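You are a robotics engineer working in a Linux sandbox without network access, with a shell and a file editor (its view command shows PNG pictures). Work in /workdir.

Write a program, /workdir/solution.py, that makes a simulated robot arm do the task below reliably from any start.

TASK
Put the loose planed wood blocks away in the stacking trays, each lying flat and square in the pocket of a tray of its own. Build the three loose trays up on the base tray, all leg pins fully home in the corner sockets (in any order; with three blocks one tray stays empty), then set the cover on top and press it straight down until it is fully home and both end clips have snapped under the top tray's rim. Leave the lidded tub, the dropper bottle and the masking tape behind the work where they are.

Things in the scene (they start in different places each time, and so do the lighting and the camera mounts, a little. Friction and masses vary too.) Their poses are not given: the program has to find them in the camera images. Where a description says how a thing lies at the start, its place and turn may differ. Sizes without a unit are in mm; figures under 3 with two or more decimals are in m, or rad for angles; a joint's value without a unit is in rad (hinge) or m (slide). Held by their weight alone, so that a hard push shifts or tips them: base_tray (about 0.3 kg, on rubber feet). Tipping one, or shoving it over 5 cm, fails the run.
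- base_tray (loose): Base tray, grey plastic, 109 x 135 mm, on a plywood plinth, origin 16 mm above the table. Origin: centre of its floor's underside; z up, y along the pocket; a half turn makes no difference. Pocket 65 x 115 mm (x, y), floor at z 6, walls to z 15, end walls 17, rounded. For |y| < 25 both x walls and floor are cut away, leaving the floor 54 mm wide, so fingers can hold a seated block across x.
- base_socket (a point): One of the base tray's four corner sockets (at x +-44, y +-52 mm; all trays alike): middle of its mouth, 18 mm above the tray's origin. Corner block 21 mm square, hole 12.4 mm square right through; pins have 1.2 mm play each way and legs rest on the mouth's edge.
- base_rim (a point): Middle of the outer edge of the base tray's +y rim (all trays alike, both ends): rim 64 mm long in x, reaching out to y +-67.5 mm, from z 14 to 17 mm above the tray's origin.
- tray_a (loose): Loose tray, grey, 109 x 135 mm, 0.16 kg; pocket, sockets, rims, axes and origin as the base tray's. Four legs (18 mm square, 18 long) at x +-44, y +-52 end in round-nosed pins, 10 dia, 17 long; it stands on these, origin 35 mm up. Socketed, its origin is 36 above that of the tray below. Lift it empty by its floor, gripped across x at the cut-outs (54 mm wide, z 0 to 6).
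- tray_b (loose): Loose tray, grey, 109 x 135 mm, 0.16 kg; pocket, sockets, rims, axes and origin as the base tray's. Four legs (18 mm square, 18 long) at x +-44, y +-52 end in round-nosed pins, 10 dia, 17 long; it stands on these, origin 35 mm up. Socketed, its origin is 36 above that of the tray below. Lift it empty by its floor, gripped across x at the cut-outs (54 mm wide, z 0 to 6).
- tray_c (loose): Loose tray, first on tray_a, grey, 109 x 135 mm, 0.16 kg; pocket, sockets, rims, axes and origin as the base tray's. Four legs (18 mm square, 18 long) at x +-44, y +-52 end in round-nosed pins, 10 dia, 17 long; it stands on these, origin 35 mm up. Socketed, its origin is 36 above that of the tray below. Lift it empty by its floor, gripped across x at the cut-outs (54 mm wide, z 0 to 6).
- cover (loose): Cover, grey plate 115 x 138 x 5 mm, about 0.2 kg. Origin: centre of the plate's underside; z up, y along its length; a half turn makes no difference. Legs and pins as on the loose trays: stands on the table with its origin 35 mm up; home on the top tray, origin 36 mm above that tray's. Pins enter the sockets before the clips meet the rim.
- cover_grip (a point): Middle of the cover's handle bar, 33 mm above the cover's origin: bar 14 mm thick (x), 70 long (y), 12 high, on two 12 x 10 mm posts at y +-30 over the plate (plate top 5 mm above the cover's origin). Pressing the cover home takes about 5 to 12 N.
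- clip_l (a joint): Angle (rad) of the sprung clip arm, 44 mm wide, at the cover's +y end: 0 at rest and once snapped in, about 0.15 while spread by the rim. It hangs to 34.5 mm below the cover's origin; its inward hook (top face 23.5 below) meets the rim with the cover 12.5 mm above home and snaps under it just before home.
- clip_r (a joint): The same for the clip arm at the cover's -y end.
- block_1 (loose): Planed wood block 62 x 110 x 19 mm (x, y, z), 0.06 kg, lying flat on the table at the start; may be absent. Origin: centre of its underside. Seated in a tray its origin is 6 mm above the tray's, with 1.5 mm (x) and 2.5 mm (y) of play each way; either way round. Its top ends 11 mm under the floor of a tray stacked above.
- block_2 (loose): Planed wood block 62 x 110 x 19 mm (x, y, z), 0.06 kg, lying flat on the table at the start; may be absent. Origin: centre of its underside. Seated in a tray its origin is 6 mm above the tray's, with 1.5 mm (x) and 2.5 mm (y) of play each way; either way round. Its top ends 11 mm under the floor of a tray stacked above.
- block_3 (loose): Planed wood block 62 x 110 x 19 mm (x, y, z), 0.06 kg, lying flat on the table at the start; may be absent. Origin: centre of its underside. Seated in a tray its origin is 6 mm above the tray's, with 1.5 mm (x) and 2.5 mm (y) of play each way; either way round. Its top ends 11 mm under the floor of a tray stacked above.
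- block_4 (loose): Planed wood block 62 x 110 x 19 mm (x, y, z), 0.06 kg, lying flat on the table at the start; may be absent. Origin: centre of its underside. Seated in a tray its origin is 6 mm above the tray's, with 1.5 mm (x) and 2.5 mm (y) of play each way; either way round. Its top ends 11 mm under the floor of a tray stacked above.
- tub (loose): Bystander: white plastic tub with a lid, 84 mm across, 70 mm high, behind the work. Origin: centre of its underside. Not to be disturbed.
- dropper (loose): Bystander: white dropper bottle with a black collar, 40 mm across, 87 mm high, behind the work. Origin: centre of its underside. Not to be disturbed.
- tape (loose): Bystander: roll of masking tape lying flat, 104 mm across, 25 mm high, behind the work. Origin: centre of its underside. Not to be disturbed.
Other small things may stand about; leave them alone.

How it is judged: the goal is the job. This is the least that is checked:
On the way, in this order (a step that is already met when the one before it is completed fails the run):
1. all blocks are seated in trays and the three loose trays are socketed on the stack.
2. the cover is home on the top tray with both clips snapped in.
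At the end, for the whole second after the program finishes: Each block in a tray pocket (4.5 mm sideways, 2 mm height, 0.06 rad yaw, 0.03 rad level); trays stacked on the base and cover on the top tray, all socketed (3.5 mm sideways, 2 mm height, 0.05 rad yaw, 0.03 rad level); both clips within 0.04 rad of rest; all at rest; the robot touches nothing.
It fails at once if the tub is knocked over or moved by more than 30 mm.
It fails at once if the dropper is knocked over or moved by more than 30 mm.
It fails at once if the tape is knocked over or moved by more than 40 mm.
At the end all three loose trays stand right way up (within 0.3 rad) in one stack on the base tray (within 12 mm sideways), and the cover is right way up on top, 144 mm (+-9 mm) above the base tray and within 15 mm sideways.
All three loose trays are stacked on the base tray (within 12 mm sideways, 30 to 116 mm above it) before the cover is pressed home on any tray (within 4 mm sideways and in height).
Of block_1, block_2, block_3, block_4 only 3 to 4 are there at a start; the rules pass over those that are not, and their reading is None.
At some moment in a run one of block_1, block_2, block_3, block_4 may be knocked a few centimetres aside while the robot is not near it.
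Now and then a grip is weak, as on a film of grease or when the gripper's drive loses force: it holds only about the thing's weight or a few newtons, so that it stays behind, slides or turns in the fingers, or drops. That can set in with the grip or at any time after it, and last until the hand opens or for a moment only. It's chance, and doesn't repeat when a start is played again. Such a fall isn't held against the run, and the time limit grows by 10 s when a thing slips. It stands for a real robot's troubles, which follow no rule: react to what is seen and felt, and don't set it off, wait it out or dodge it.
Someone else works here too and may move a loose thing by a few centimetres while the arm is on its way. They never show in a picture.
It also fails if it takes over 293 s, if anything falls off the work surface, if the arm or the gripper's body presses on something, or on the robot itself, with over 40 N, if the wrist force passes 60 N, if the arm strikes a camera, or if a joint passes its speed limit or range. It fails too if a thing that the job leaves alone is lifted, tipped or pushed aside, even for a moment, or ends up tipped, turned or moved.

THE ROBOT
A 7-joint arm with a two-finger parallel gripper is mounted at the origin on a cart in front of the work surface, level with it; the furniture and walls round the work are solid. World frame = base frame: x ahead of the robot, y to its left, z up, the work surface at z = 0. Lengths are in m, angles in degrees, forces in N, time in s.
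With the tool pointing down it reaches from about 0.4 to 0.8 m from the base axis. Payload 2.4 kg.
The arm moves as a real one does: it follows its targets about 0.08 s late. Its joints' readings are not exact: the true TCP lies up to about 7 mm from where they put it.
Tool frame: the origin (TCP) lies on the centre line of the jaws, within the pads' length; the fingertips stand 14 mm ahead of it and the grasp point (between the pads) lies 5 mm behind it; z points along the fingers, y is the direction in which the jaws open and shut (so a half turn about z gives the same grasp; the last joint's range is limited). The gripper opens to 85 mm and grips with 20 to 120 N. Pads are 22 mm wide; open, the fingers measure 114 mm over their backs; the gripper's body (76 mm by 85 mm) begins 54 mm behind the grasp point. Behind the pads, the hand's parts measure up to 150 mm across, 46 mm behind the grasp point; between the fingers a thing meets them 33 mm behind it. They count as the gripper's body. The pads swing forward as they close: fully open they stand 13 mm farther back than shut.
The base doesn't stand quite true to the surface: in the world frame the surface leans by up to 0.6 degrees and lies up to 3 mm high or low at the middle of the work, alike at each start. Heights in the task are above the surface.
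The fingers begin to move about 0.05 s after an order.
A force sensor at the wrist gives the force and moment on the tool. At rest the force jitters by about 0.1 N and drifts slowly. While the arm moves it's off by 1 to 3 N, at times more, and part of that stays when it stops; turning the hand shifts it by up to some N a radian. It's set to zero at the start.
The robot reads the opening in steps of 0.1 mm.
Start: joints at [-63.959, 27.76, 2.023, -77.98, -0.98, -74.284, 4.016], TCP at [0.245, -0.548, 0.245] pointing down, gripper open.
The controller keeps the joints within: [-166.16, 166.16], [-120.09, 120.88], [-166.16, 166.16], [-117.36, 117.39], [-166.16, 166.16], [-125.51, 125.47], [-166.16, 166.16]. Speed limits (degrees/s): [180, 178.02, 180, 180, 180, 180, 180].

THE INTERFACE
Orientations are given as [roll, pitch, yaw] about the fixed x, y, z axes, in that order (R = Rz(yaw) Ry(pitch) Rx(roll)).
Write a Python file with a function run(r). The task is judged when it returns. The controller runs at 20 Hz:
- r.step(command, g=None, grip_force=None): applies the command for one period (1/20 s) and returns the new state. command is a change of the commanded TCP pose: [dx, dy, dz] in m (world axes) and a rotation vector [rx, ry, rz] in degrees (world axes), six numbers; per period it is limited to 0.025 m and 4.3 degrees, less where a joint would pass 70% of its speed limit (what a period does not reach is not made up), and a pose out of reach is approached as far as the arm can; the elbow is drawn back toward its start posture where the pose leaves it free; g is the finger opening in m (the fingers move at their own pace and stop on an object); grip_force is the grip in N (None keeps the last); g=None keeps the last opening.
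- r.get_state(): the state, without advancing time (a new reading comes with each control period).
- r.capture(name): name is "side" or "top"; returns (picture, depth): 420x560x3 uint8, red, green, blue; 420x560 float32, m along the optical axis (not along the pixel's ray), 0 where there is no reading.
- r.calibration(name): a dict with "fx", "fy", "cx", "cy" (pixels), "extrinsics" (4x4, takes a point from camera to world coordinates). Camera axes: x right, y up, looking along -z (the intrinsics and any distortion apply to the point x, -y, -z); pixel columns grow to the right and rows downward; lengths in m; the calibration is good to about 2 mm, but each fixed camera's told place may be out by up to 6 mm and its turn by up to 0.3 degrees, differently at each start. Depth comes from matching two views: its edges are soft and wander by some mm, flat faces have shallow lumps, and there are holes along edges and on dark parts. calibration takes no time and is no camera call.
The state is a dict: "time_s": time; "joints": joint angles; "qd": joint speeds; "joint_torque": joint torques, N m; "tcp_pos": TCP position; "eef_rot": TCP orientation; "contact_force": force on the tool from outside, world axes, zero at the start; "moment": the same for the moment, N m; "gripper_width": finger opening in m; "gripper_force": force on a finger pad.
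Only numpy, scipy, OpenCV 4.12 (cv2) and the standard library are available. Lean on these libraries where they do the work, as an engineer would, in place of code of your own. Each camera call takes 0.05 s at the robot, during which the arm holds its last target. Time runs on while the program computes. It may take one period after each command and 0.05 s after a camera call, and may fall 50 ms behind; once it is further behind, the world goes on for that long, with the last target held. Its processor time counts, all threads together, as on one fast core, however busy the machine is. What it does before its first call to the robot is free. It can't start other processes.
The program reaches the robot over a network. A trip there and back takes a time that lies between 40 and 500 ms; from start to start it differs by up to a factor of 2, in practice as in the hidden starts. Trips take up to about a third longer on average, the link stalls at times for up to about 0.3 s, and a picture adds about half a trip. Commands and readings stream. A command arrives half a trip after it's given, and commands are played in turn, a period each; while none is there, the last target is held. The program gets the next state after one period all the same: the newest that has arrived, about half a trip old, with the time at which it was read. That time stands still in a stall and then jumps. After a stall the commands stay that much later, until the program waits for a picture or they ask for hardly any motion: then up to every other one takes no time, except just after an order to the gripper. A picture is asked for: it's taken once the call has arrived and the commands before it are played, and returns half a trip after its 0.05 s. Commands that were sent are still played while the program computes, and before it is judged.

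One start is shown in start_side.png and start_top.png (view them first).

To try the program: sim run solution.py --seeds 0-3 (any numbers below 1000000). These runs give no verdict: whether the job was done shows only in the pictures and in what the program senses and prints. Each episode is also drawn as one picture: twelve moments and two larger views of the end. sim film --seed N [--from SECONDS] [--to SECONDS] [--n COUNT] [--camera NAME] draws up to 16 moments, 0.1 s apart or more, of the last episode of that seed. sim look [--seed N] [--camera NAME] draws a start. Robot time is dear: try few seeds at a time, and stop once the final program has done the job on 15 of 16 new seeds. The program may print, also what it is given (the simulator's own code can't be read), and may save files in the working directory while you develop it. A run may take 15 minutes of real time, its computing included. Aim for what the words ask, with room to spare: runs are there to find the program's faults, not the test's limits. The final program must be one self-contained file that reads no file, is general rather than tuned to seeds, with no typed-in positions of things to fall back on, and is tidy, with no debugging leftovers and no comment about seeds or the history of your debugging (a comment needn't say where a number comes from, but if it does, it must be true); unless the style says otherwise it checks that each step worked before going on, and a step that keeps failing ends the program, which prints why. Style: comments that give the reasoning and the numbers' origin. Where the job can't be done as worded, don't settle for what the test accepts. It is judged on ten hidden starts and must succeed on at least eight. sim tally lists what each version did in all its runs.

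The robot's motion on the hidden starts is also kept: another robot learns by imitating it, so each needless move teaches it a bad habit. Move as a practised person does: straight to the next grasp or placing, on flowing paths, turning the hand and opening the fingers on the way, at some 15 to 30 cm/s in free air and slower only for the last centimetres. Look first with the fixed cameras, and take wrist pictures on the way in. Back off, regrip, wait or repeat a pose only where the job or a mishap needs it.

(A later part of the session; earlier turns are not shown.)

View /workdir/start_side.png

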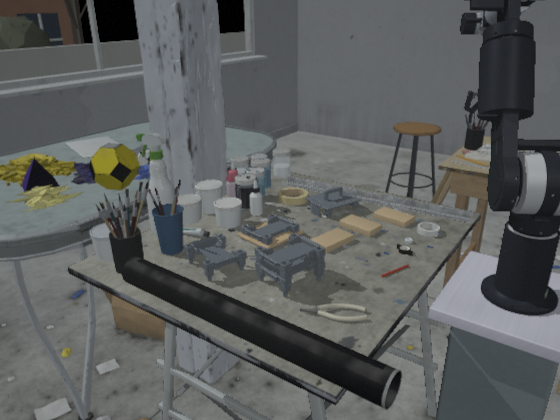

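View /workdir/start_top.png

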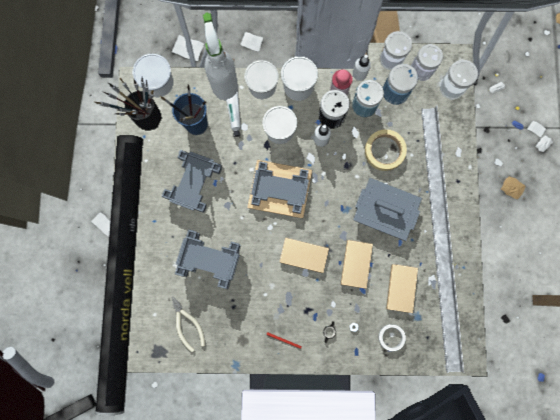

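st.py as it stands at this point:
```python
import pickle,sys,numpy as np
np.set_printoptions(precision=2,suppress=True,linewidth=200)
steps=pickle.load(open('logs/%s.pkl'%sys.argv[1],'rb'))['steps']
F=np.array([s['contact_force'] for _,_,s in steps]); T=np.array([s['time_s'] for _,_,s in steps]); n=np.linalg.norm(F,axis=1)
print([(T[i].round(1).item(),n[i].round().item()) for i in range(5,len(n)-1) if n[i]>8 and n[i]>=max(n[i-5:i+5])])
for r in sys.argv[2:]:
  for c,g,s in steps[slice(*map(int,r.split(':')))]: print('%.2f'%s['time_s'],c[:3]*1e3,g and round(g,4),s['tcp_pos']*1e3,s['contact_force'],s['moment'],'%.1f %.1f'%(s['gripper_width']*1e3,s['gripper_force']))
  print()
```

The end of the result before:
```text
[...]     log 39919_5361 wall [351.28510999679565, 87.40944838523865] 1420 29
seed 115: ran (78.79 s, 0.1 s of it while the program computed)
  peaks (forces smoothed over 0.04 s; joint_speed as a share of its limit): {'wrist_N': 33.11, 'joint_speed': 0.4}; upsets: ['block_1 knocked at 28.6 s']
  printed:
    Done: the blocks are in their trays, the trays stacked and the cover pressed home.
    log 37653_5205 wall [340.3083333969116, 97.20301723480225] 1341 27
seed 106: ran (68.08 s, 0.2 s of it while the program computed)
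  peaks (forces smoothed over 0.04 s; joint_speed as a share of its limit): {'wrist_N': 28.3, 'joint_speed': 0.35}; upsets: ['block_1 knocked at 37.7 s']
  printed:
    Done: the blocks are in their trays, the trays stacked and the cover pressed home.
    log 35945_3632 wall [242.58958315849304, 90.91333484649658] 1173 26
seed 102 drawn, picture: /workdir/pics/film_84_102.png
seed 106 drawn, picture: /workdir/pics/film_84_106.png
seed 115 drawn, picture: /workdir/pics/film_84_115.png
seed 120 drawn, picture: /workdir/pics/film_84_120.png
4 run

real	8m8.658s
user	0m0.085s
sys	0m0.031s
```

```bash
cd /workdir && for t in 39053_5984 39919_5361 37653_5205 35945_3632; do echo == $t; grep -E "FEEL|NOTE|FETCH|score 0\.[0-7]|sight 0\.[0-8]" logs/$t.txt | cut -c1-130; python3 st.py $t; done
cat > ends.py <<'E'
import sys,cv2,numpy as np
ims=[]
for f in sys.argv[1:]:
    im=cv2.imread(f); a=cv2.resize(im[790:990,810:1010],None,fx=2.4,fy=2.4,interpolation=cv2.INTER_CUBIC); a=cv2.convertScaleAbs(a,alpha=1.4)
    cv2.putText(a,f.split('_')[-1][:-4],(5,25),0,.9,(0,0,255),2); ims.append(np.vstack([a,cv2.resize(im[675:1125,:600],(480,360))]))
cv2.imwrite('pics/ends.png',np.hstack(ims))
E
python3 ends.py pics/film_84_*.png
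```

View /workdir/pics/ends.png

```text
== 39053_5984
  0.59 #0 c1 FETCH block [486.31 115.9    0.  ] 1 room [180.49  85.  ]
 11.80 #193 c5   FEEL h 0.28 aside [-0.02  0.01] w [-1.82  0.47  5.77] maxlat 2.1 n 44
 11.99 #197 c5 FETCH tray [610.45 241.77  71.  ] 0 room [141.01  77.  ]
 21.62 #361 c9   FEEL h 0.13 aside [-0.02  0.  ] w [-1.76  0.24  5.41] maxlat 2.7 n 60
 21.82 #365 c9 FETCH block [435.57 -14.55   0.  ] 101 room [30.22 85.  ]
 30.99 #518 c13   FEEL h 0.25 aside [-0.06  0.02] w [-2.62  0.44  8.51] maxlat 2.7 n 48
 31.16 #522 c13 FETCH tray [ 632.04 -181.94   35.  ] 170 room [45.55 77.  ]
 40.32 #675 c16   FEEL h 1.03 aside [-0.  0.] w [-0.78  0.47  5.81] maxlat 1.7 n 62
 40.52 #679 c16 FETCH block [ 476.31 -145.72    0.  ] 96 room [299.8  85. ]
 49.77 #841 c19   FEEL h 0.43 aside [0. 0.] w [-1.08  0.87  6.33] maxlat 1.8 n 51
 49.99 #845 c19 FETCH tray [610.26 241.81  35.  ] -1 room [48.49 77.  ]
 56.36 #949 c22   sight 0.88 [(31, 0), (59, 0), (69, 8)] dhand [-0.02 -0.13  0.2 ] doubt 0.8 err [  1.66 -10.    -1.3  -14.3   -4.
 59.23 #1006 c22   FEEL h 0.68 aside [-0.05  0.  ] w [-2.3   0.08  8.2 ] maxlat 3.0 n 57
 59.42 #1010 c22 FETCH cover [452.02 303.89  35.  ] -1 room [273.14  37.  ]
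 70.38 #1208 c25   FEEL h 0.47 aside [-1.16  0.28] w [-6.87  2.1  26.4 ] maxlat 7.3 n 76
[(7.4, 15.0), (12.0, 17.0), (21.8, 16.0), (31.2, 16.0), (40.6, 20.0), (50.0, 15.0), (59.4, 16.0), (70.6, 32.0)]
== 39919_5361
  0.46 #0 c1 FETCH block [426.19 -21.53   0.  ] 90 room [20.03 85.  ]
  6.47 #107 c3    refine top block d [ -5.11  -2.7    0.     0.     0.   -19.2 ] score 0.01 n 70  8ms
  6.47 #107 c3 NOTE a block has moved by 26 mm
 11.68 #196 c5   FEEL h -0.03 aside [-0.01  0.  ] w [-1.08  0.19  5.09] maxlat 1.7 n 43
 11.73 #200 c5 FETCH tray [650.92 306.34  71.  ] 31 room [87.53 77.  ]
 15.57 #259 c7    refine top block d [-1.89  2.56  0.    0.    0.   16.99] score 0.18 n 78  4ms
 15.57 #259 c7 NOTE a block has moved by 43 mm
 21.35 #367 c8   FEEL h 1.23 aside [-0.35  0.05] w [-1.4   0.59  7.15] maxlat 2.5 n 62
 21.52 #371 c8 FETCH block [422.29  91.02   0.  ] 76 room [47.37 85.  ]
 30.21 #524 c11   FEEL h 0.23 aside [-0.02  0.01] w [-1.72  0.62  8.04] maxlat 2.9 n 48
 30.40 #528 c11 FETCH tray [ 639.14 -155.03   35.  ] 7 room [123.03  77.  ]
 39.23 #685 c14   FEEL h 0.60 aside [-0.02  0.  ] w [-1.14  0.32  6.03] maxlat 1.6 n 64
 39.39 #689 c14 FETCH block [ 532.23 -108.84    0.  ] 37 room [ 6.68 75.36]
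 48.97 #860 c17   FEEL h 0.75 aside [-0.04  0.  ] w [-1.48  0.17  6.29] maxlat 2.3 n 52
 49.15 #864 c17 FETCH tray [651.49 306.92  35.  ] 31 room [34.41 77.  ]
 58.51 #1029 c20   FEEL h 0.68 aside [-0.04  0.  ] w [-1.92  0.05  8.27] maxlat 3.0 n 56
 58.71 #1033 c20 FETCH block [ 387.91 -229.74    0.  ] 118 room [988.5  85. ]
 61.25 #1078 c21   sight 0.84 [(22, 8), (43, 3)] dhand [-0.09 -0.06 -0.18] doubt 0.7 err [  2.68  -4.18   1.41 -18.92  -1.5   -8.5
 68.42 #1209 c23   FEEL h -5.54 aside [-0.01  0.01] w [ 0.67 -0.06  2.86] maxlat 1.0 n 64
 68.94 #1213 c24 FETCH cover [499.67 263.98  35.  ] 38 room [207.47  37.  ]
 79.17 #1399 c27   FEEL h 0.01 aside [-0.78  0.18] w [-6.48  1.5  25.31] maxlat 7.4 n 75
[(7.6, 15.0), (11.7, 11.0), (11.7, 11.0), (11.7, 11.0), (11.7, 11.0), (21.5, 16.0), (25.6, 11.0), (30.4, 17.0), (39.5, 17.0), (44.1, 17.0), (49.3, 27.0), (58.7, 18.0), (62.7, 18.0), (77.8, 8.0), (79.4, 29.0)]
== 37653_5205
  0.72 #0 c1 FETCH block [434.64  13.51   0.  ] 1 room [29.22 85.  ]
 12.04 #194 c5   FEEL h 0.64 aside [0. 0.] w [-0.84  0.28  6.3 ] maxlat 1.0 n 49
 12.22 #198 c5 FETCH tray [ 607.88 -194.15   71.  ] 157 room [988.5  77. ]
 16.77 #265 c8   sight 0.78 [(31, 0), (51, 0), (28, 7)] dhand [ 0.46 -0.34 -0.59] doubt 1.5 err [ -3.03  -9.74   0.41 -15.27   3.5
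 16.77 #265 c8   sight 0.78 [(31, 0), (51, 0), (28, 7)] dhand [ 0.06  0.4  -0.47] doubt 1.5 err [ -3.44  -9.     0.53 -14.     4.1
 19.21 #306 c9   sight 0.88 [(35, 0), (58, 0), (70, 9)] dhand [ 0.37  0.05 -0.12] doubt 1.2 err [  0.06  -8.66  -2.69 -17.29   1.4
 19.21 #306 c9   sight 0.88 [(35, 0), (58, 0), (71, 9)] dhand [ 0.6  -0.18 -0.1 ] doubt 1.2 err [  0.29  -8.88  -2.67 -16.06   2.2
 19.21 #306 c9    refine side block d [0.91 0.24 0.58 0.   0.   2.98] score 0.62 n 7  5ms
 24.51 #412 c9   FEEL h -0.23 aside [-0.54 -0.05] w [-0.47  0.55  6.12] maxlat 1.9 n 106
 24.68 #416 c9 FETCH block [ 498.17 -136.25    0.  ] 153 room [10.7  83.41]
 34.39 #579 c13   FEEL h 0.18 aside [0. 0.] w [-0.55  0.63  7.58] maxlat 1.2 n 64
 34.58 #583 c13 FETCH tray [653.03 285.44  35.  ] 75 room [43.66 77.  ]
 43.77 #746 c16   FEEL h 1.63 aside [-0.07  0.  ] w [-2.4 -0.   6.2] maxlat 3.0 n 68
 44.02 #750 c16 FETCH block [ 434.9  -253.21    0.  ] 76 room [54.8 85. ]
 54.06 #929 c19   FEEL h 0.85 aside [-0.02  0.  ] w [-2.13 -0.04  5.97] maxlat 2.3 n 61
 54.28 #933 c19 FETCH tray [ 608.56 -194.54   35.  ] 157 room [254.21  77.  ]
 64.77 #1119 c22   FEEL h 0.84 aside [0. 0.] w [-0.49  0.29  5.98] maxlat 1.0 n 77
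 64.92 #1123 c22 FETCH cover [433.23 253.28  35.  ] 47 room [183.96  37.  ]
 71.44 #1231 c25   sight 0.89 [(40, 0), (62, 0), (41, 4)] dhand [-0.44 -0.21 -0.17] doubt 0.9 err [  1.38  -8.24  -1.97 -21.34  -3
 75.89 #1320 c25   FEEL h -5.65 aside [-1.04  0.19] w [-6.04  0.6  24.98] maxlat 6.8 n 89
[(7.5, 19.0), (12.2, 16.0), (24.8, 21.0), (28.6, 9.0), (34.6, 19.0), (44.0, 22.0), (48.3, 18.0), (54.3, 21.0), (65.0, 14.0), (74.6, 10.0), (75.0, 8.0), (76.0, 34.0)]
== 35945_3632
  0.54 #0 c1 FETCH block [476.48 -56.96   0.  ] 136 room [18.67 85.  ]
 10.32 #169 c5   FEEL h 0.66 aside [-0.  0.] w [-1.66  0.43  6.85] maxlat 2.1 n 38
 10.53 #173 c5 FETCH tray [642.41 229.78  71.  ] 83 room [156.92  77.  ]
 19.35 #328 c9   FEEL h 1.17 aside [0. 0.] w [-1.65  0.37  5.75] maxlat 2.1 n 50
 19.54 #332 c9 FETCH block [ 414.63 -196.95    0.  ] 174 room [24.4 85. ]
 25.44 #433 c12   sight 0.84 [(32, 0), (54, 0), (31, 5)] dhand [-0.39  0.06  0.59] doubt 0.8 err [ -1.94  -6.99  -0.52 -17.03  -4.
 25.44 #433 c12   sight 0.86 [(32, 0), (54, 0), (30, 4)] dhand [-0.11 -0.13  0.4 ] doubt 0.8 err [ -1.66  -7.18  -0.71 -16.55  -4.
 25.44 #433 c12    refine side tray d [-1.05 -0.58  0.13  0.    0.   -5.59] score 0.79 n 28  12ms
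 27.27 #469 c12   FEEL h 1.07 aside [0. 0.] w [-0.88  0.69  5.31] maxlat 1.5 n 36
 27.48 #473 c12 FETCH tray [ 574.74 -201.06   35.  ] 164 room [259.58  77.  ]
 35.29 #611 c15   FEEL h 0.61 aside [-0.  0.] w [-1.58  0.48  6.73] maxlat 2.2 n 47
 35.52 #615 c15 FETCH block [430.38  76.05   0.  ] 42 room [ 3.99 69.98]
 46.44 #812 c18   FEEL h 1.24 aside [-0.01  0.  ] w [-1.71  0.45  7.83] maxlat 2.7 n 37
 46.67 #816 c18 FETCH tray [642.58 229.49  35.  ] 83 room [125.39  77.  ]
 55.32 #974 c21   FEEL h 1.29 aside [-0.  0.] w [-1.55  0.37  5.52] maxlat 2.0 n 50
 55.54 #978 c21 FETCH cover [451.64 218.64  35.  ] 66 room [144.77  37.  ]
 65.21 #1152 c24   FEEL h 0.62 aside [-1.47  0.35] w [-6.07  1.72 25.04] maxlat 6.2 n 58
[(6.5, 10.0), (10.3, 9.0), (10.3, 9.0), (10.3, 9.0), (19.6, 19.0), (23.3, 9.0), (27.4, 10.0), (31.0, 9.0), (35.5, 13.0), (42.3, 9.0), (46.6, 17.0), (55.5, 17.0), (65.4, 29.0)]
```

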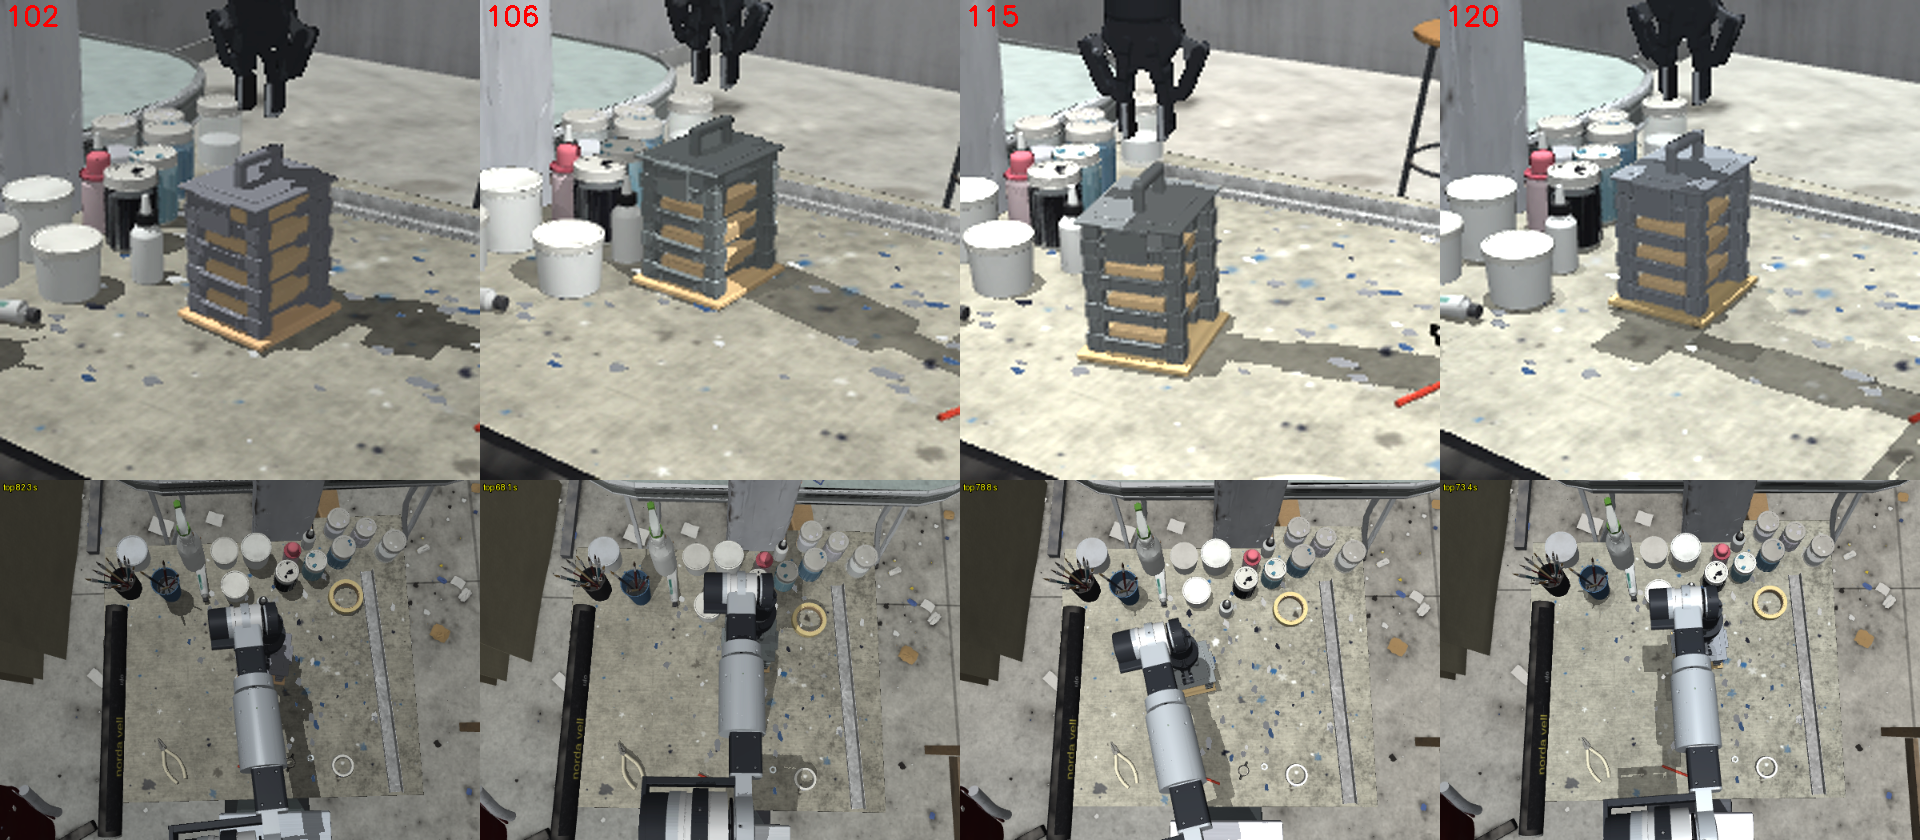

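```bash
cd /workdir && python3 st.py 37653_5205 1262:1326 325:412 | cut -c1-150; python3 st.py 39919_5361 1170:1212 858:866| cut -c1-150; tail -8 logs/37653_5205.txt | cut -c1-200
```

```text
[(7.5, 19.0), (12.2, 16.0), (24.8, 21.0), (28.6, 9.0), (34.6, 19.0), (44.0, 22.0), (48.3, 18.0), (54.3, 21.0), (65.0, 14.0), (74.6, 10.0), (75.0, 8.0)
73.03 [ 0.   0.  -0.5] None [567.4  115.66 199.24] [-0.03 -0.01 -1.63] [-0.01  0.    0.02] 13.4 35.1
73.08 [ 0.    0.   -0.65] None [567.38 115.65 198.78] [ 0.14  0.13 -1.43] [0.01 0.01 0.02] 13.4 35.1
73.12 [ 0.    0.   -0.65] None [567.38 115.64 198.46] [ 0.04  0.05 -1.41] [-0.01  0.    0.05] 13.4 35.1
73.17 [ 0.   0.  -0.5] None [567.39 115.65 198.15] [ 0.13  0.09 -1.37] [-0.01  0.01  0.01] 13.4 35.1
73.22 [ 0.    0.   -0.32] None [567.4  115.64 197.91] [ 0.07  0.04 -1.19] [0.01 0.   0.02] 13.4 35.1
73.24 [ 0.    0.   -0.24] None [567.4  115.64 197.84] [ 0.02 -0.02 -1.16] [0.01 0.01 0.02] 13.4 35.1
73.29 [ 0.    0.   -0.08] None [567.44 115.65 197.57] [-0.13 -0.02 -0.89] [-0.    0.04  0.02] 13.4 35.2
73.37 [ 0.    0.   -0.28] None [567.48 115.65 196.83] [-0.12  0.31 -0.35] [-0.01  0.06  0.03] 13.4 35.2
73.42 [ 0.    0.   -0.65] None [567.47 115.64 196.09] [-0.04  0.17  0.16] [0.02 0.02 0.03] 13.4 35.3
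73.49 [ 0.    0.   -0.65] None [567.46 115.64 195.46] [-0.1   0.07  0.48] [ 0.01 -0.    0.06] 13.4 35.3
73.51 [ 0.    0.   -0.65] None [567.46 115.64 195.35] [0.   0.12 0.47] [0.02 0.02 0.03] 13.4 35.3
73.56 [ 0.    0.   -0.34] None [567.47 115.64 195.13] [0.02 0.14 0.75] [0.01 0.   0.04] 13.4 35.4
73.62 [ 0.    0.   -0.24] None [567.49 115.64 194.89] [-0.05 -0.2   1.17] [0.01 0.04 0.02] 13.4 35.4
73.69 [ 0.    0.   -0.25] None [567.54 115.64 194.48] [-0.26 -0.07  1.74] [-0.01  0.06  0.04] 13.4 35.2
73.74 [ 0.    0.   -0.44] None [567.56 115.62 193.93] [-0.29  0.03  2.36] [0.   0.08 0.05] 13.4 35.1
73.79 [ 0.    0.   -0.58] None [567.61 115.62 193.38] [-0.17 -0.02  4.04] [0.01 0.08 0.05] 13.4 35.1
73.84 [ 0.    0.   -0.64] None [567.61 115.6  192.91] [-0.36  0.05  3.91] [-0.    0.06  0.03] 13.4 35.1
73.88 [ 0.    0.   -0.46] None [567.61 115.61 192.61] [-0.04 -0.08  3.9 ] [-0.    0.05  0.05] 13.4 35.1
73.93 [ 0.    0.   -0.31] None [567.6  115.62 192.3 ] [ 0.07 -0.02  3.99] [-0.    0.05  0.04] 13.4 35.1
73.98 [ 0.    0.   -0.31] None [567.6  115.63 191.94] [ 0.02 -0.04  3.84] [0.01 0.03 0.04] 13.4 35.1
74.04 [ 0.    0.   -0.35] None [567.59 115.64 191.32] [ 0.13 -0.07  3.99] [-0.01  0.05  0.04] 13.4 35.1
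74.07 [ 0.    0.   -0.62] None [567.58 115.64 190.99] [ 0.06 -0.07  3.97] [-0.    0.03  0.04] 13.4 35.1
74.11 [ 0.    0.   -0.32] None [567.56 115.65 190.43] [0.11 0.12 3.76] [-0.01 -0.    0.04] 13.4 35.1
74.19 [ 0.    0.   -0.33] None [567.5  115.66 189.53] [0.23 0.08 3.84] [ 0.02 -0.04  0.03] 13.5 35.1
74.23 [ 0.    0.   -0.32] None [567.5  115.66 189.23] [0.44 0.08 4.06] [ 0.02 -0.06  0.03] 13.5 35.1
74.29 [ 0.    0.   -0.32] None [567.5  115.66 188.86] [0.35 0.13 4.13] [ 0.01 -0.05  0.06] 13.5 35.1
74.34 [ 0.    0.   -0.32] None [567.49 115.66 188.41] [0.28 0.19 4.04] [ 0.01 -0.05  0.03] 13.5 35.1
74.39 [ 0.    0.   -0.33] None [567.47 115.66 187.94] [0.67 0.02 3.85] [-0.01 -0.09  0.04] 13.5 35.1
74.44 [ 0.    0.   -0.32] None [567.47 115.66 187.58] [0.44 0.19 6.32] [ 0.   -0.07  0.04] 13.5 36.0
74.49 [ 0.    0.   -0.32] None [567.56 115.59 187.5 ] [0.01 0.11 8.38] [-0.02  0.06  0.02] 13.5 35.7
74.53 [ 0.    0.   -0.33] None [567.63 115.55 187.46] [-0.39 -0.01  9.51] [-0.03  0.11  0.04] 13.5 35.6
74.59 [ 0.    0.   -0.32] None [567.69 115.47 187.35] [-0.87 -0.19 10.16] [-0.03  0.17  0.06] 13.5 35.6
74.63 [-0.02 -0.   -0.32] None [567.64 115.44 186.87] [ 0.67 -0.62 -1.01] [-0.11 -0.09  0.05] 13.6 29.7
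74.65 [ 0.01 -0.01 -0.32] None [567.57 115.43 186.57] [ 0.72 -0.6  -0.33] [-0.11 -0.11  0.04] 13.6 29.7
74.72 [ 0.01 -0.01 -0.33] None [567.03 115.33 185.1 ] [ 1.04 -0.53 -0.35] [-0.09 -0.13  0.05] 13.6 29.6
74.78 [ 0.02 -0.01 -0.32] None [567.02 115.2  184.64] [ 0.82 -1.18  0.99] [-0.22 -0.15  0.05] 13.6 29.7
74.83 [ 0.02 -0.03 -0.32] None [567.13 115.14 184.49] [ 0.59 -1.11  1.69] [-0.21 -0.09  0.03] 13.6 29.9
74.88 [ 0.01 -0.02 -0.33] None [567.22 115.17 184.43] [-0.15 -1.01  3.49] [-0.2   0.03  0.03] 13.6 30.3
74.94 [-0.   -0.02 -0.32] None [567.27 115.22 184.32] [-0.82 -1.13  5.73] [-0.2   0.15  0.03] 13.6 31.6
74.99 [-0.02 -0.03 -0.32] None [567.31 115.26 184.23] [-1.36 -1.24  7.83] [-0.21  0.25  0.04] 13.6 32.9
75.04 [-0.04 -0.04 -0.32] None [567.29 115.59 183.74] [-0.32  0.53 -0.54] [0.09 0.1  0.01] 13.5 33.7
75.08 [-0.    0.   -0.33] None [567.14 115.98 183.15] [-0.09  1.34 -0.61] [ 0.15  0.03 -0.01] 13.5 34.1
75.13 [-0.    0.03 -0.32] None [567.02 116.32 182.62] [-0.15  1.54  0.09] [ 0.18  0.01 -0.01] 13.5 34.1
75.18 [-0.01  0.04 -0.32] None [566.94 116.33 182.17] [ 0.09  0.37 -2.18] [-0.05 -0.    0.01] 13.5 34.1
75.22 [ 0.    0.   -0.32] None [566.94 116.17 181.94] [-0.26  1.54  2.98] [0.21 0.09 0.03] 13.5 34.7
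75.26 [-0.01  0.04 -0.33] None [566.99 116.13 181.91] [-1.06  1.46  3.33] [0.24 0.2  0.  ] 13.5 34.8
75.29 [-0.03  0.04 -0.32] None [567.05 116.1  181.9 ] [-1.44  1.33  3.65] [0.19 0.25 0.02] 13.5 34.8
75.39 [-0.04  0.04 -0.32] None [567.18 115.84 181.56] [-1.36  0.82  3.74] [0.13 0.28 0.01] 13.5 35.2
75.43 [-0.04  0.02 -0.33] None [567.22 115.74 181.38] [-1.52  0.75  3.77] [0.12 0.3  0.02] 13.5 35.4
75.48 [-0.04  0.02 -0.32] None [567.25 115.63 181.13] [-1.42  0.51  3.96] [0.07 0.27 0.03] 13.5 35.6
75.53 [-0.04  0.01 -0.32] None [567.3  115.56 181.  ] [-2.52  0.92  8.98] [ 0.13  0.47 -0.  ] 13.5 39.0
75.58 [-0.08  0.03 -0.33] None [567.34 115.57 180.99] [-2.96  0.85  9.85] [ 0.1   0.57 -0.  ] 13.5 39.5
75.61 [-0.1   0.03 -0.32] None [567.37 115.57 180.97] [-3.47  0.62 11.64] [0.12 0.65 0.02] 13.5 40.5
75.66 [-0.12  0.02 -0.32] None [567.4  115.55 180.93] [-3.96  0.67 14.42] [0.1  0.76 0.01] 13.5 42.3
75.72 [-0.14  0.02 -0.32] None [567.46 115.54 180.88] [-4.78  0.62 17.89] [0.12 0.91 0.02] 13.5 44.4
75.77 [-0.17  0.02 -0.33] None [567.49 115.53 180.85] [-5.3   0.62 20.3 ] [0.1  1.03 0.03] 13.5 45.7
75.82 [-0.19  0.02 -0.24] None [567.53 115.52 180.8 ] [-5.93  0.65 22.65] [0.1  1.1  0.03] 13.6 42.2
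75.89 [0.   0.   4.33] None [567.59 115.5  180.72] [-6.83  0.61 27.54] [0.12 1.28 0.03] 13.7 37.3
75.92 [0. 0. 0.] 0.03 [567.62 115.49 180.7 ] [-7.09  0.69 29.15] [0.11 1.33 0.02] 13.7 36.9
75.99 [0. 0. 0.] 0.03 [567.64 115.47 180.66] [-7.46  0.46 31.26] [0.09 1.41 0.03] 13.7 36.0
76.04 [0. 0. 0.] 0.03 [567.65 115.46 180.64] [-7.37  0.27 32.72] [0.1  1.41 0.  ] 13.7 35.9
76.09 [0. 0. 0.] 0.03 [567.61 115.45 180.67] [-6.35  0.25 29.25] [0.07 1.22 0.02] 13.7 34.7
76.47 [ 0.   -0.    0.25] None [566.38 115.65 180.55] [0.09 0.05 0.17] [-0.01 -0.    0.01] 30.0 0.0
76.54 [ 0.   -0.01  0.68] None [566.3  115.64 180.55] [0.   0.18 0.16] [0.   0.   0.01] 30.0 0.0

20.20 [ 0.    0.   -0.36] None [566.48 115.32  77.72] [-0.18  0.22 -1.96] [-0.01  0.02  0.01] 52.7 42.0
20.26 [ 0.    0.   -0.57] None [566.55 115.33  77.77] [-0.01  0.25 -1.77] [-0.01 -0.02  0.01] 52.7 42.0
20.31 [0. 0. 0.] None [566.72 115.36  77.77] [ 0.04  0.09 -1.55] [-0.01  0.01 -0.  ] 52.7 42.0
20.36 [0. 0. 0.] None [566.88 115.4   77.46] [ 0.04  0.18 -1.71] [-0.   -0.01  0.  ] 52.7 42.0
20.41 [ 0.    0.   -0.28] None [566.89 115.4   76.87] [-0.27  0.33 -2.06] [-0.01  0.01  0.  ] 52.7 42.0
20.45 [ 0.    0.   -0.58] None [566.83 115.39  76.36] [-0.07  0.26 -2.08] [-0.01 -0.01  0.01] 52.7 42.0
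20.50 [ 0.    0.   -0.51] None [566.79 115.38  75.79] [ 0.21  0.23 -2.12] [-0.01  0.01  0.01] 52.7 42.0
20.56 [ 0.    0.   -0.57] None [566.67 115.34  75.36] [ 0.1   0.18 -2.12] [-0.    0.01 -0.01] 52.7 42.0
20.61 [ 0.    0.   -0.44] None [566.52 115.33  75.22] [-0.04  0.26 -1.96] [-0.01  0.03  0.02] 52.7 42.0
20.62 [ 0.    0.   -0.14] None [566.51 115.33  75.21] [-0.01  0.22 -1.92] [ 0.01  0.   -0.01] 52.7 42.0
20.62 [ 0.  0. -0.] None [566.51 115.33  75.21] [-0.01  0.22 -1.92] [ 0.01  0.   -0.01] 52.7 42.0
20.62 [0. 0. 0.] None [566.51 115.33  75.21] [-0.01  0.22 -1.92] [ 0.01  0.   -0.01] 52.7 42.0
20.79 [0. 0. 0.] None [566.83 115.38  74.25] [ 0.34  0.29 -1.67] [-0.01  0.01  0.01] 52.7 42.0
20.84 [ 0.    0.   -0.65] None [566.79 115.36  73.72] [ 0.04  0.38 -1.83] [0.02 0.   0.01] 52.7 42.0
20.89 [ 0.    0.   -0.65] None [566.73 115.32  73.45] [ 0.06  0.37 -1.88] [-0.01  0.    0.02] 52.7 42.0
20.95 [ 0.    0.   -0.46] None [566.76 115.38  73.37] [ 0.12  0.3  -1.7 ] [ 0.01 -0.01  0.02] 52.7 42.0
21.01 [ 0.    0.   -0.09] None [566.77 115.46  73.16] [ 0.18  0.34 -1.91] [-0.    0.    0.02] 52.7 42.0
21.06 [ 0.   0.  -0.2] None [566.65 115.4   72.96] [ 0.21  0.3  -1.64] [-0.02 -0.01  0.  ] 52.7 42.0
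21.10 [ 0.    0.   -0.22] None [566.55 115.32  72.85] [ 0.15  0.14 -1.83] [-0.03  0.02 -0.01] 52.7 42.0
21.16 [ 0.   0.  -0.1] None [566.6  115.29  72.86] [ 0.27  0.31 -1.82] [-0.02 -0.    0.  ] 52.7 42.0
21.21 [0. 0. 0.] None [566.72 115.31  72.81] [ 0.15  0.44 -1.71] [-0.    0.03  0.  ] 52.7 42.0
21.26 [ 0.    0.   -0.05] None [566.77 115.34  72.41] [-0.29  0.41 -1.38] [-0.05  0.1  -0.01] 52.7 42.0
21.28 [ 0.    0.   -0.42] None [566.74 115.33  72.12] [-0.65  0.37 -1.26] [-0.06  0.15 -0.03] 52.7 42.0
21.33 [-0.01  0.   -0.3 ] None [566.63 115.29  71.53] [-1.04  0.11 -1.25] [-0.09  0.2  -0.04] 52.7 42.0
21.41 [-0.02  0.   -0.59] None [566.49 115.24  70.95] [-1.07  0.19 -1.32] [-0.08  0.23 -0.05] 52.7 42.0
21.46 [-0.02  0.   -0.58] None [566.45 115.23  70.72] [-1.13  0.07 -1.3 ] [-0.06  0.23 -0.07] 52.7 42.0
21.51 [-0.02 -0.   -0.23] None [566.42 115.24  70.52] [-0.78 -0.14 -1.44] [-0.09  0.2  -0.05] 52.7 42.0
21.56 [-0.01 -0.   -0.19] None [566.38 115.24  70.39] [-0.73 -0.12 -1.44] [-0.09  0.2  -0.05] 52.7 42.0
21.61 [-0.01 -0.   -0.13] None [566.39 115.24  70.37] [-0.95 -0.11 -1.54] [-0.11  0.24 -0.06] 52.7 42.0
21.65 [-0.02 -0.   -0.02] None [566.41 115.25  70.35] [-1.39 -0.08 -1.33] [-0.08  0.29 -0.06] 52.7 42.0
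21.70 [-0.03 -0.   -0.03] None [566.45 115.28  70.14] [-1.81 -0.02 -1.24] [-0.09  0.36 -0.07] 52.7 42.0
21.75 [-0.05 -0.   -0.21] None [566.53 115.3   69.8 ] [-1.27 -0.16 -1.44] [-0.11  0.32 -0.08] 52.7 41.9
21.78 [-0.03 -0.01 -0.33] None [566.59 115.32  69.49] [-1.38  0.02 -1.41] [-0.09  0.3  -0.09] 52.7 41.9
21.83 [-0.03 -0.   -0.31] None [566.66 115.34  68.97] [-1.44  0.05 -1.42] [-0.1   0.29 -0.08] 52.7 41.9
21.89 [-0.04 -0.   -0.53] None [566.65 115.35  68.46] [-1.12 -0.18 -1.51] [-0.09  0.3  -0.08] 52.7 41.9
21.94 [-0.02 -0.01 -0.5 ] None [566.64 115.35  68.2 ] [-1.17 -0.12 -1.57] [-0.1   0.26 -0.06] 52.7 41.9
21.99 [-0.03 -0.   -0.26] None [566.61 115.35  68.04] [-1.06 -0.08 -1.54] [-0.1   0.26 -0.06] 52.7 42.0
22.04 [-0.02 -0.   -0.16] None [566.59 115.35  67.98] [-0.83 -0.2  -1.54] [-0.1   0.21 -0.05] 52.7 42.0
22.09 [-0.01 -0.   -0.06] None [566.58 115.35  67.96] [-0.83 -0.15 -1.53] [-0.07  0.18 -0.04] 52.7 42.0
22.16 [-0.01 -0.   -0.02] None [566.57 115.36  67.82] [-0.85  0.05 -1.59] [-0.07  0.21 -0.06] 52.7 42.0
22.21 [-0.01 -0.   -0.14] None [566.57 115.38  67.58] [-0.87  0.14 -1.59] [-0.07  0.19 -0.05] 52.7 42.0
22.25 [-0.01  0.   -0.24] None [566.57 115.39  67.31] [-0.89 -0.06 -1.39] [-0.08  0.25 -0.04] 52.7 42.0
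22.25 [-0.01 -0.   -0.28] None [566.57 115.39  67.31] [-0.89 -0.06 -1.39] [-0.08  0.25 -0.04] 52.7 42.0
22.25 [-0.01 -0.    0.  ] None [566.57 115.39  67.31] [-0.89 -0.06 -1.39] [-0.08  0.25 -0.04] 52.7 42.0
22.25 [-0.01 -0.    0.  ] None [566.57 115.39  67.31] [-0.89 -0.06 -1.39] [-0.08  0.25 -0.04] 52.7 42.0
22.25 [-0.01 -0.    0.  ] None [566.57 115.39  67.31] [-0.89 -0.06 -1.39] [-0.08  0.25 -0.04] 52.7 42.0
22.50 [-0.01 -0.    0.  ] None [566.57 115.38  65.76] [-0.82 -0.   -1.54] [-0.08  0.2  -0.05] 52.7 42.0
22.54 [-0.01 -0.   -0.65] None [566.56 115.38  65.73] [-0.79 -0.1  -1.74] [-0.08  0.22 -0.06] 52.7 42.0
22.58 [-0.01 -0.   -0.65] None [566.55 115.38  65.69] [-0.75  0.03 -1.71] [-0.05  0.21 -0.04] 52.7 42.0
22.66 [-0.01 -0.   -0.3 ] None [566.54 115.38  65.59] [-0.78 -0.06 -1.52] [-0.07  0.2  -0.03] 52.7 42.0
22.71 [-0.01 -0.   -0.11] None [566.54 115.41  65.41] [-0.84 -0.03 -1.54] [-0.06  0.2  -0.05] 52.7 42.0
22.76 [-0.01 -0.   -0.18] None [566.52 115.41  65.2 ] [-0.65 -0.07 -1.69] [-0.04  0.17 -0.03] 52.7 42.0
22.81 [-0.01 -0.   -0.2 ] None [566.5  115.39  65.08] [-0.46  0.12 -1.9 ] [-0.06  0.11 -0.02] 52.7 42.0
22.85 [ 0.    0.   -0.11] None [566.48 115.39  65.05] [-0.12  0.23 -1.94] [-0.03  0.07 -0.01] 52.7 42.0
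22.90 [ 0.    0.   -0.04] None [566.45 115.39  65.03] [ 0.03  0.31 -1.82] [-0.03  0.03 -0.01] 52.7 42.0
22.95 [ 0.    0.   -0.02] None [566.46 115.41  64.92] [-0.21  0.16 -1.66] [-0.01  0.08 -0.01] 52.7 42.0
22.99 [ 0.    0.   -0.12] None [566.48 115.42  64.61] [-0.26  0.06 -1.65] [-0.05  0.11 -0.02] 52.7 42.0
23.06 [ 0.    0.   -0.31] None [566.49 115.41  63.91] [-0.31  0.05 -1.75] [-0.04  0.11 -0.04] 52.7 42.0
23.11 [ 0.    0.   -0.65] None [566.49 115.41  63.51] [-0.32 -0.03 -1.84] [-0.02  0.08 -0.02] 52.7 42.0
23.16 [ 0.    0.   -0.44] None [566.48 115.4   63.29] [-0.03 -0.07 -1.88] [-0.    0.07 -0.01] 52.7 42.0
23.21 [ 0.    0.   -0.22] None [566.48 115.41  63.13] [-0.07 -0.08 -1.91] [-0.02  0.06 -0.02] 52.7 42.0
23.24 [ 0.    0.   -0.15] None [566.47 115.4   63.05] [-0.18 -0.05 -1.85] [-0.    0.05 -0.01] 52.7 42.0
23.27 [ 0.    0.   -0.09] None [566.47 115.4   62.99] [-0.05  0.19 -1.91] [-0.01  0.05 -0.  ] 52.7 42.0
23.36 [ 0.    0.   -0.06] None [566.42 115.39  62.86] [ 0.13  0.11 -1.98] [ 0.01 -0.    0.01] 52.7 42.0
23.39 [ 0.    0.   -0.13] None [566.39 115.38  62.83] [-0.02  0.14 -1.94] [-0.    0.    0.01] 52.7 42.0
23.44 [ 0.    0.   -0.04] None [566.37 115.38  62.73] [-0.01  0.15 -1.82] [-0.01  0.01  0.01] 52.7 42.0
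23.51 [ 0.    0.   -0.11] None [566.45 115.39  62.34] [-0.12  0.3  -1.76] [-0.    0.02  0.  ] 52.7 42.0
23.55 [ 0.    0.   -0.32] None [566.47 115.39  61.93] [-0.35  0.17 -1.69] [-0.02  0.04  0.01] 52.7 42.0
23.61 [ 0.    0.   -0.32] None [566.47 115.39  61.39] [-0.06  0.42 -1.88] [-0.    0.03 -0.01] 52.7 42.0
23.66 [ 0.    0.   -0.32] None [566.47 115.39  61.08] [ 0.13  0.33 -1.8 ] [-0.    0.01 -0.01] 52.7 42.0
23.71 [ 0.    0.   -0.33] None [566.45 115.39  60.91] [ 0.05  0.28 -1.81] [ 0.01 -0.03  0.01] 52.7 42.0
23.75 [ 0.    0.   -0.32] None [566.43 115.38  60.84] [ 0.08  0.29 -1.99] [-0.01  0.01  0.02] 52.7 42.0
23.80 [ 0.    0.   -0.25] None [566.41 115.37  60.79] [ 0.03  0.3  -1.62] [-0.01 -0.    0.  ] 52.7 42.0
23.86 [ 0.    0.   -0.06] None [566.39 115.37  60.72] [ 0.01  0.26 -1.72] [-0.01  0.01 -0.01] 52.7 42.0
23.87 [ 0.    0.   -0.07] None [566.38 115.36  60.71] [-0.02  0.22 -1.76] [-0.    0.01  0.  ] 52.7 42.0
23.91 [ 0.    0.   -0.01] None [566.36 115.36  60.65] [-0.03  0.27 -1.71] [0.   0.01 0.01] 52.7 42.0
24.01 [ 0.    0.   -0.06] None [566.42 115.37  60.24] [ 0.17  0.24 -1.68] [0.   0.02 0.  ] 52.7 42.0
24.06 [ 0.    0.   -0.32] None [566.44 115.38  59.92] [ 0.05  0.19 -1.62] [-0.01  0.01  0.01] 52.7 42.0
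24.10 [ 0.    0.   -0.32] None [566.46 115.39  59.63] [ 0.06  0.22 -1.87] [-0.    0.03  0.01] 52.7 42.0
24.16 [ 0.    0.   -0.32] None [566.47 115.39  59.24] [ 0.18  0.45 -1.59] [ 0.01 -0.01  0.01] 52.7 42.0
24.21 [ 0.    0.   -0.33] None [566.38 115.36  58.86] [ 0.17  0.32 -1.97] [-0.02  0.   -0.  ] 52.7 42.0
24.25 [ 0.    0.   -0.32] None [566.3  115.34  58.64] [0.16 0.51 0.86] [0.02 0.03 0.01] 52.7 42.3
24.30 [ 0.    0.   -0.32] None [566.29 115.34  58.64] [0.06 0.55 1.04] [ 0.03  0.04 -0.  ] 52.7 42.2
24.33 [ 0.   0.  -0.2] None [566.3  115.34  58.64] [0.23 0.53 0.82] [ 0.02  0.05 -0.01] 52.7 42.2
24.33 [0. 0. 0.] None [566.3  115.34  58.64] [0.23 0.53 0.82] [ 0.02  0.05 -0.01] 52.7 42.2
24.46 [0. 0. 0.] None [566.3  115.33  58.6 ] [-0.41  0.63  4.23] [ 0.04  0.15 -0.  ] 52.7 42.5
24.51 [0.   0.   3.35] None [566.3  115.33  58.56] [-1.21  0.8   8.24] [ 0.09  0.29 -0.02] 52.8 42.8

[(7.6, 15.0), (11.7, 11.0), (11.7, 11.0), (11.7, 11.0), (11.7, 11.0), (21.5, 16.0), (25.6, 11.0), (30.4, 17.0), (39.5, 17.0), (44.1, 17.0), (49.3, 27.
66.52 [ 0.    0.   -0.53] None [591.25  21.9  155.01] [ 0.04  0.02 -0.3 ] [ 0.    0.01 -0.  ] 61.5 20.5
66.57 [ 0.    0.   -0.58] None [591.19  21.9  154.51] [-0.19  0.16 -0.48] [-0.02  0.   -0.  ] 61.5 20.5
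66.58 [ 0.   0.  -0.5] None [591.18  21.9  154.37] [-0.25  0.   -0.58] [-0.02  0.01 -0.  ] 61.5 20.5
66.67 [ 0.    0.   -0.13] None [591.27  21.91 153.47] [-0.17  0.15 -0.55] [-0.01  0.   -0.01] 61.5 20.5
66.72 [ 0.    0.   -0.65] None [591.26  21.91 152.86] [-0.21 -0.02 -0.62] [-0.02  0.01  0.  ] 61.5 20.5
66.77 [ 0.    0.   -0.65] None [591.23  21.91 152.36] [-0.15  0.11 -0.83] [-0.01 -0.   -0.  ] 61.5 20.5
66.83 [ 0.    0.   -0.65] None [591.2   21.91 151.7 ] [-0.23  0.2  -0.84] [-0.02  0.01 -0.01] 61.5 20.5
66.88 [ 0.    0.   -0.65] None [591.16  21.91 151.3 ] [-0.37  0.17 -0.6 ] [-0.02  0.01  0.01] 61.5 20.5
66.92 [ 0.    0.   -0.47] None [591.23  21.91 150.94] [-0.3   0.21 -0.49] [-0.02 -0.01  0.01] 61.5 20.5
66.92 [ 0.    0.   -0.36] None [591.23  21.91 150.94] [-0.3   0.21 -0.49] [-0.02 -0.01  0.01] 61.5 20.5
67.03 [0. 0. 0.] None [591.29  21.92 149.8 ] [-0.26  0.39 -0.35] [-0.    0.01  0.  ] 61.5 20.5
67.03 [ 0.    0.   -0.32] None [591.28  21.92 149.68] [-0.21  0.37 -0.28] [-0.01 -0.01 -0.  ] 61.5 20.5
67.12 [ 0.    0.   -0.33] None [591.17  21.91 148.55] [-0.13  0.3  -0.59] [-0.01 -0.01 -0.  ] 61.5 20.5
67.17 [ 0.    0.   -0.32] None [591.16  21.91 148.12] [-0.16  0.28 -0.82] [-0.01 -0.   -0.  ] 61.5 20.5
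67.22 [ 0.    0.   -0.32] None [591.16  21.91 147.84] [-0.29  0.29 -0.86] [-0.01  0.02 -0.02] 61.5 20.5
67.27 [ 0.    0.   -0.33] None [591.17  21.91 147.73] [-0.28  0.2  -0.61] [-0.01 -0.01  0.  ] 61.5 20.5
67.33 [ 0.    0.   -0.32] None [591.26  21.92 147.55] [-0.37  0.2  -0.61] [-0.01  0.01  0.01] 61.5 20.5
67.37 [ 0.    0.   -0.32] None [591.29  21.92 147.33] [-0.49  0.16 -0.75] [-0.    0.01 -0.01] 61.5 20.5
67.42 [ 0.    0.   -0.32] None [591.27  21.92 147.01] [-0.27  0.19 -0.62] [-0.01  0.01  0.01] 61.5 20.5
67.46 [ 0.    0.   -0.33] None [591.26  21.92 146.72] [-0.28  0.25 -0.42] [-0.04  0.01  0.01] 61.5 20.6
67.52 [ 0.    0.   -0.32] None [591.28  21.91 146.44] [-0.91  0.27  2.34] [0.03 0.1  0.  ] 61.5 20.6
67.58 [-0.    0.   -0.32] None [591.33  21.88 146.26] [-0.85  0.39  2.39] [ 0.04  0.12 -0.01] 61.5 20.6
67.62 [-0.    0.   -0.33] None [591.38  21.86 146.05] [-0.91  0.39  2.38] [0.04 0.12 0.01] 61.5 20.5
67.67 [-0.01  0.   -0.32] None [591.38  21.87 145.71] [-0.72  0.27  2.34] [-0.01  0.08  0.01] 61.5 20.6
67.71 [ 0.    0.   -0.32] None [591.38  21.88 145.38] [-0.66  0.26  2.34] [-0.02  0.11  0.  ] 61.6 20.5
67.73 [ 0.    0.   -0.32] None [591.38  21.88 145.18] [-0.64  0.4   2.29] [-0.    0.05  0.01] 61.6 20.5
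67.79 [ 0.    0.   -0.33] None [591.38  21.88 144.73] [-0.53  0.37  2.4 ] [-0.01  0.03  0.01] 61.6 20.5
67.85 [ 0.    0.   -0.32] None [591.37  21.89 144.29] [-0.58  0.21  2.25] [-0.01  0.03  0.  ] 61.6 20.5
67.91 [ 0.    0.   -0.32] None [591.37  21.89 143.87] [-0.35  0.33  2.2 ] [-0.    0.02 -0.01] 61.6 20.5
67.97 [ 0.    0.   -0.32] None [591.37  21.9  143.41] [-0.23 -0.13  2.29] [-0.02 -0.02  0.01] 61.6 20.5
68.02 [ 0.    0.   -0.33] None [591.36  21.9  143.12] [-0.18  0.12  2.38] [-0.01 -0.02 -0.01] 61.6 20.5
68.07 [ 0.    0.   -0.32] None [591.36  21.9  142.79] [0.09 0.01 2.34] [-0.02 -0.03 -0.  ] 61.6 20.5
68.12 [ 0.    0.   -0.32] None [591.36  21.9  142.45] [ 0.1  -0.02  2.33] [-0.01 -0.05  0.  ] 61.6 20.5
68.17 [ 0.    0.   -0.33] None [591.36  21.9  142.12] [-0.02 -0.06  2.21] [-0.01 -0.08 -0.  ] 61.6 20.5
68.22 [ 0.    0.   -0.32] None [591.36  21.9  141.81] [-0.17 -0.06  2.22] [-0.01 -0.07  0.  ] 61.6 20.5
68.28 [ 0.    0.   -0.32] None [591.36  21.9  141.46] [0.03 0.02 2.26] [-0.01 -0.1  -0.01] 61.6 20.5
68.33 [ 0.    0.   -0.32] None [591.35  21.91 141.14] [ 0.17 -0.03  2.24] [-0.01 -0.1  -0.  ] 61.6 20.5
68.38 [ 0.    0.   -0.33] None [591.35  21.91 140.81] [ 0.44 -0.02  2.22] [-0.02 -0.13 -0.02] 61.6 20.5
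68.42 [0.   0.   2.04] None [591.35  21.91 140.54] [0.25 0.1  2.27] [-0.03 -0.11  0.  ] 61.6 20.5
68.47 [0. 0. 0.] 0.078 [591.35  21.91 140.21] [ 0.38 -0.17  2.32] [-0.03 -0.13 -0.01] 61.6 20.5
68.51 [0. 0. 0.] 0.078 [591.35  21.91 139.93] [ 0.42 -0.09  2.22] [-0.03 -0.18 -0.  ] 61.6 20.5
68.56 [0. 0. 0.] 0.078 [591.35  21.91 139.61] [0.43 0.12 2.25] [-0.02 -0.18 -0.02] 61.6 20.5

48.92 [-0.02  0.   -0.33] None [591.16  23.34 110.89] [-1.65  0.33  5.89] [ 0.07  0.09 -0.  ] 61.2 33.3
48.97 [0.   0.   3.08] None [591.2   23.34 110.83] [-2.43  0.46 10.  ] [ 0.1   0.21 -0.  ] 61.2 33.8
48.98 [0. 0. 0.] 0.078 [591.21  23.33 110.82] [-2.56  0.47 10.47] [ 0.12  0.22 -0.02] 61.2 33.8
49.02 [0. 0. 0.] 0.078 [591.26  23.32 110.8 ] [-3.53  0.65 13.22] [0.13 0.41 0.  ] 61.2 34.1
49.10 [0. 0. 0.] 0.078 [591.28  23.32 110.75] [-4.58  0.89 17.23] [ 0.19  0.64 -0.01] 61.2 34.6
49.15 [0. 0. 0.] 0.078 [591.3   23.31 110.73] [-5.64  1.09 19.49] [ 0.24  0.85 -0.02] 61.2 34.8
49.21 [0.   0.   0.23] None [591.31  23.31 110.7 ] [-6.27  1.37 22.75] [ 0.28  0.96 -0.01] 61.2 35.1
49.27 [0.   0.   0.65] None [591.33  23.3  110.67] [-6.9   1.58 25.89] [ 0.32  1.08 -0.01] 61.2 35.5

 68.65 #1182 c24    refine top tray d [-0.06  0.04  0.07  0.    0.   -0.93] score 0.96 n 145  12ms
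 69.05 #1190 c24 DELIVER w 13.1 f 51.5
 71.44 #1231 c25   sight 0.89 [(40, 0), (62, 0), (41, 4)] dhand [-0.44 -0.21 -0.17] doubt 0.9 err [  1.38  -8.24  -1.97 -21.34  -3.03   0.53] dload [-0.48 -0.06 -0.57  1.36 -0.54 -1.09] inhand [-0.41 
 71.44 #1231 c25   sight 0.91 [(40, 0), (62, 0), (41, 3)] dhand [-0.35 -0.38 -0.09] doubt 0.9 err [  1.47  -8.42  -1.9  -21.17  -2.72   1.02] dload [-0.42 -0.12 -0.68  7.18  5.78 -0.18] inhand [-0.52 
 71.44 #1231 c25    refine side base d [ 0.41  0.09 -0.23  0.    0.    4.02] score 0.98 n 80  15ms
 71.44 #1231 c25    refine side tray d [ 0.33  0.2  -0.02  0.    0.   -4.13] score 0.96 n 23  16ms
 75.89 #1320 c25   FEEL h -5.65 aside [-1.04  0.19] w [-6.04  0.6  24.98] maxlat 6.8 n 89
 76.42 #1324 c26    refine side cover d [ 0.48 -0.09  0.62  0.    0.   -6.15] score 0.90 n 38  12ms
```

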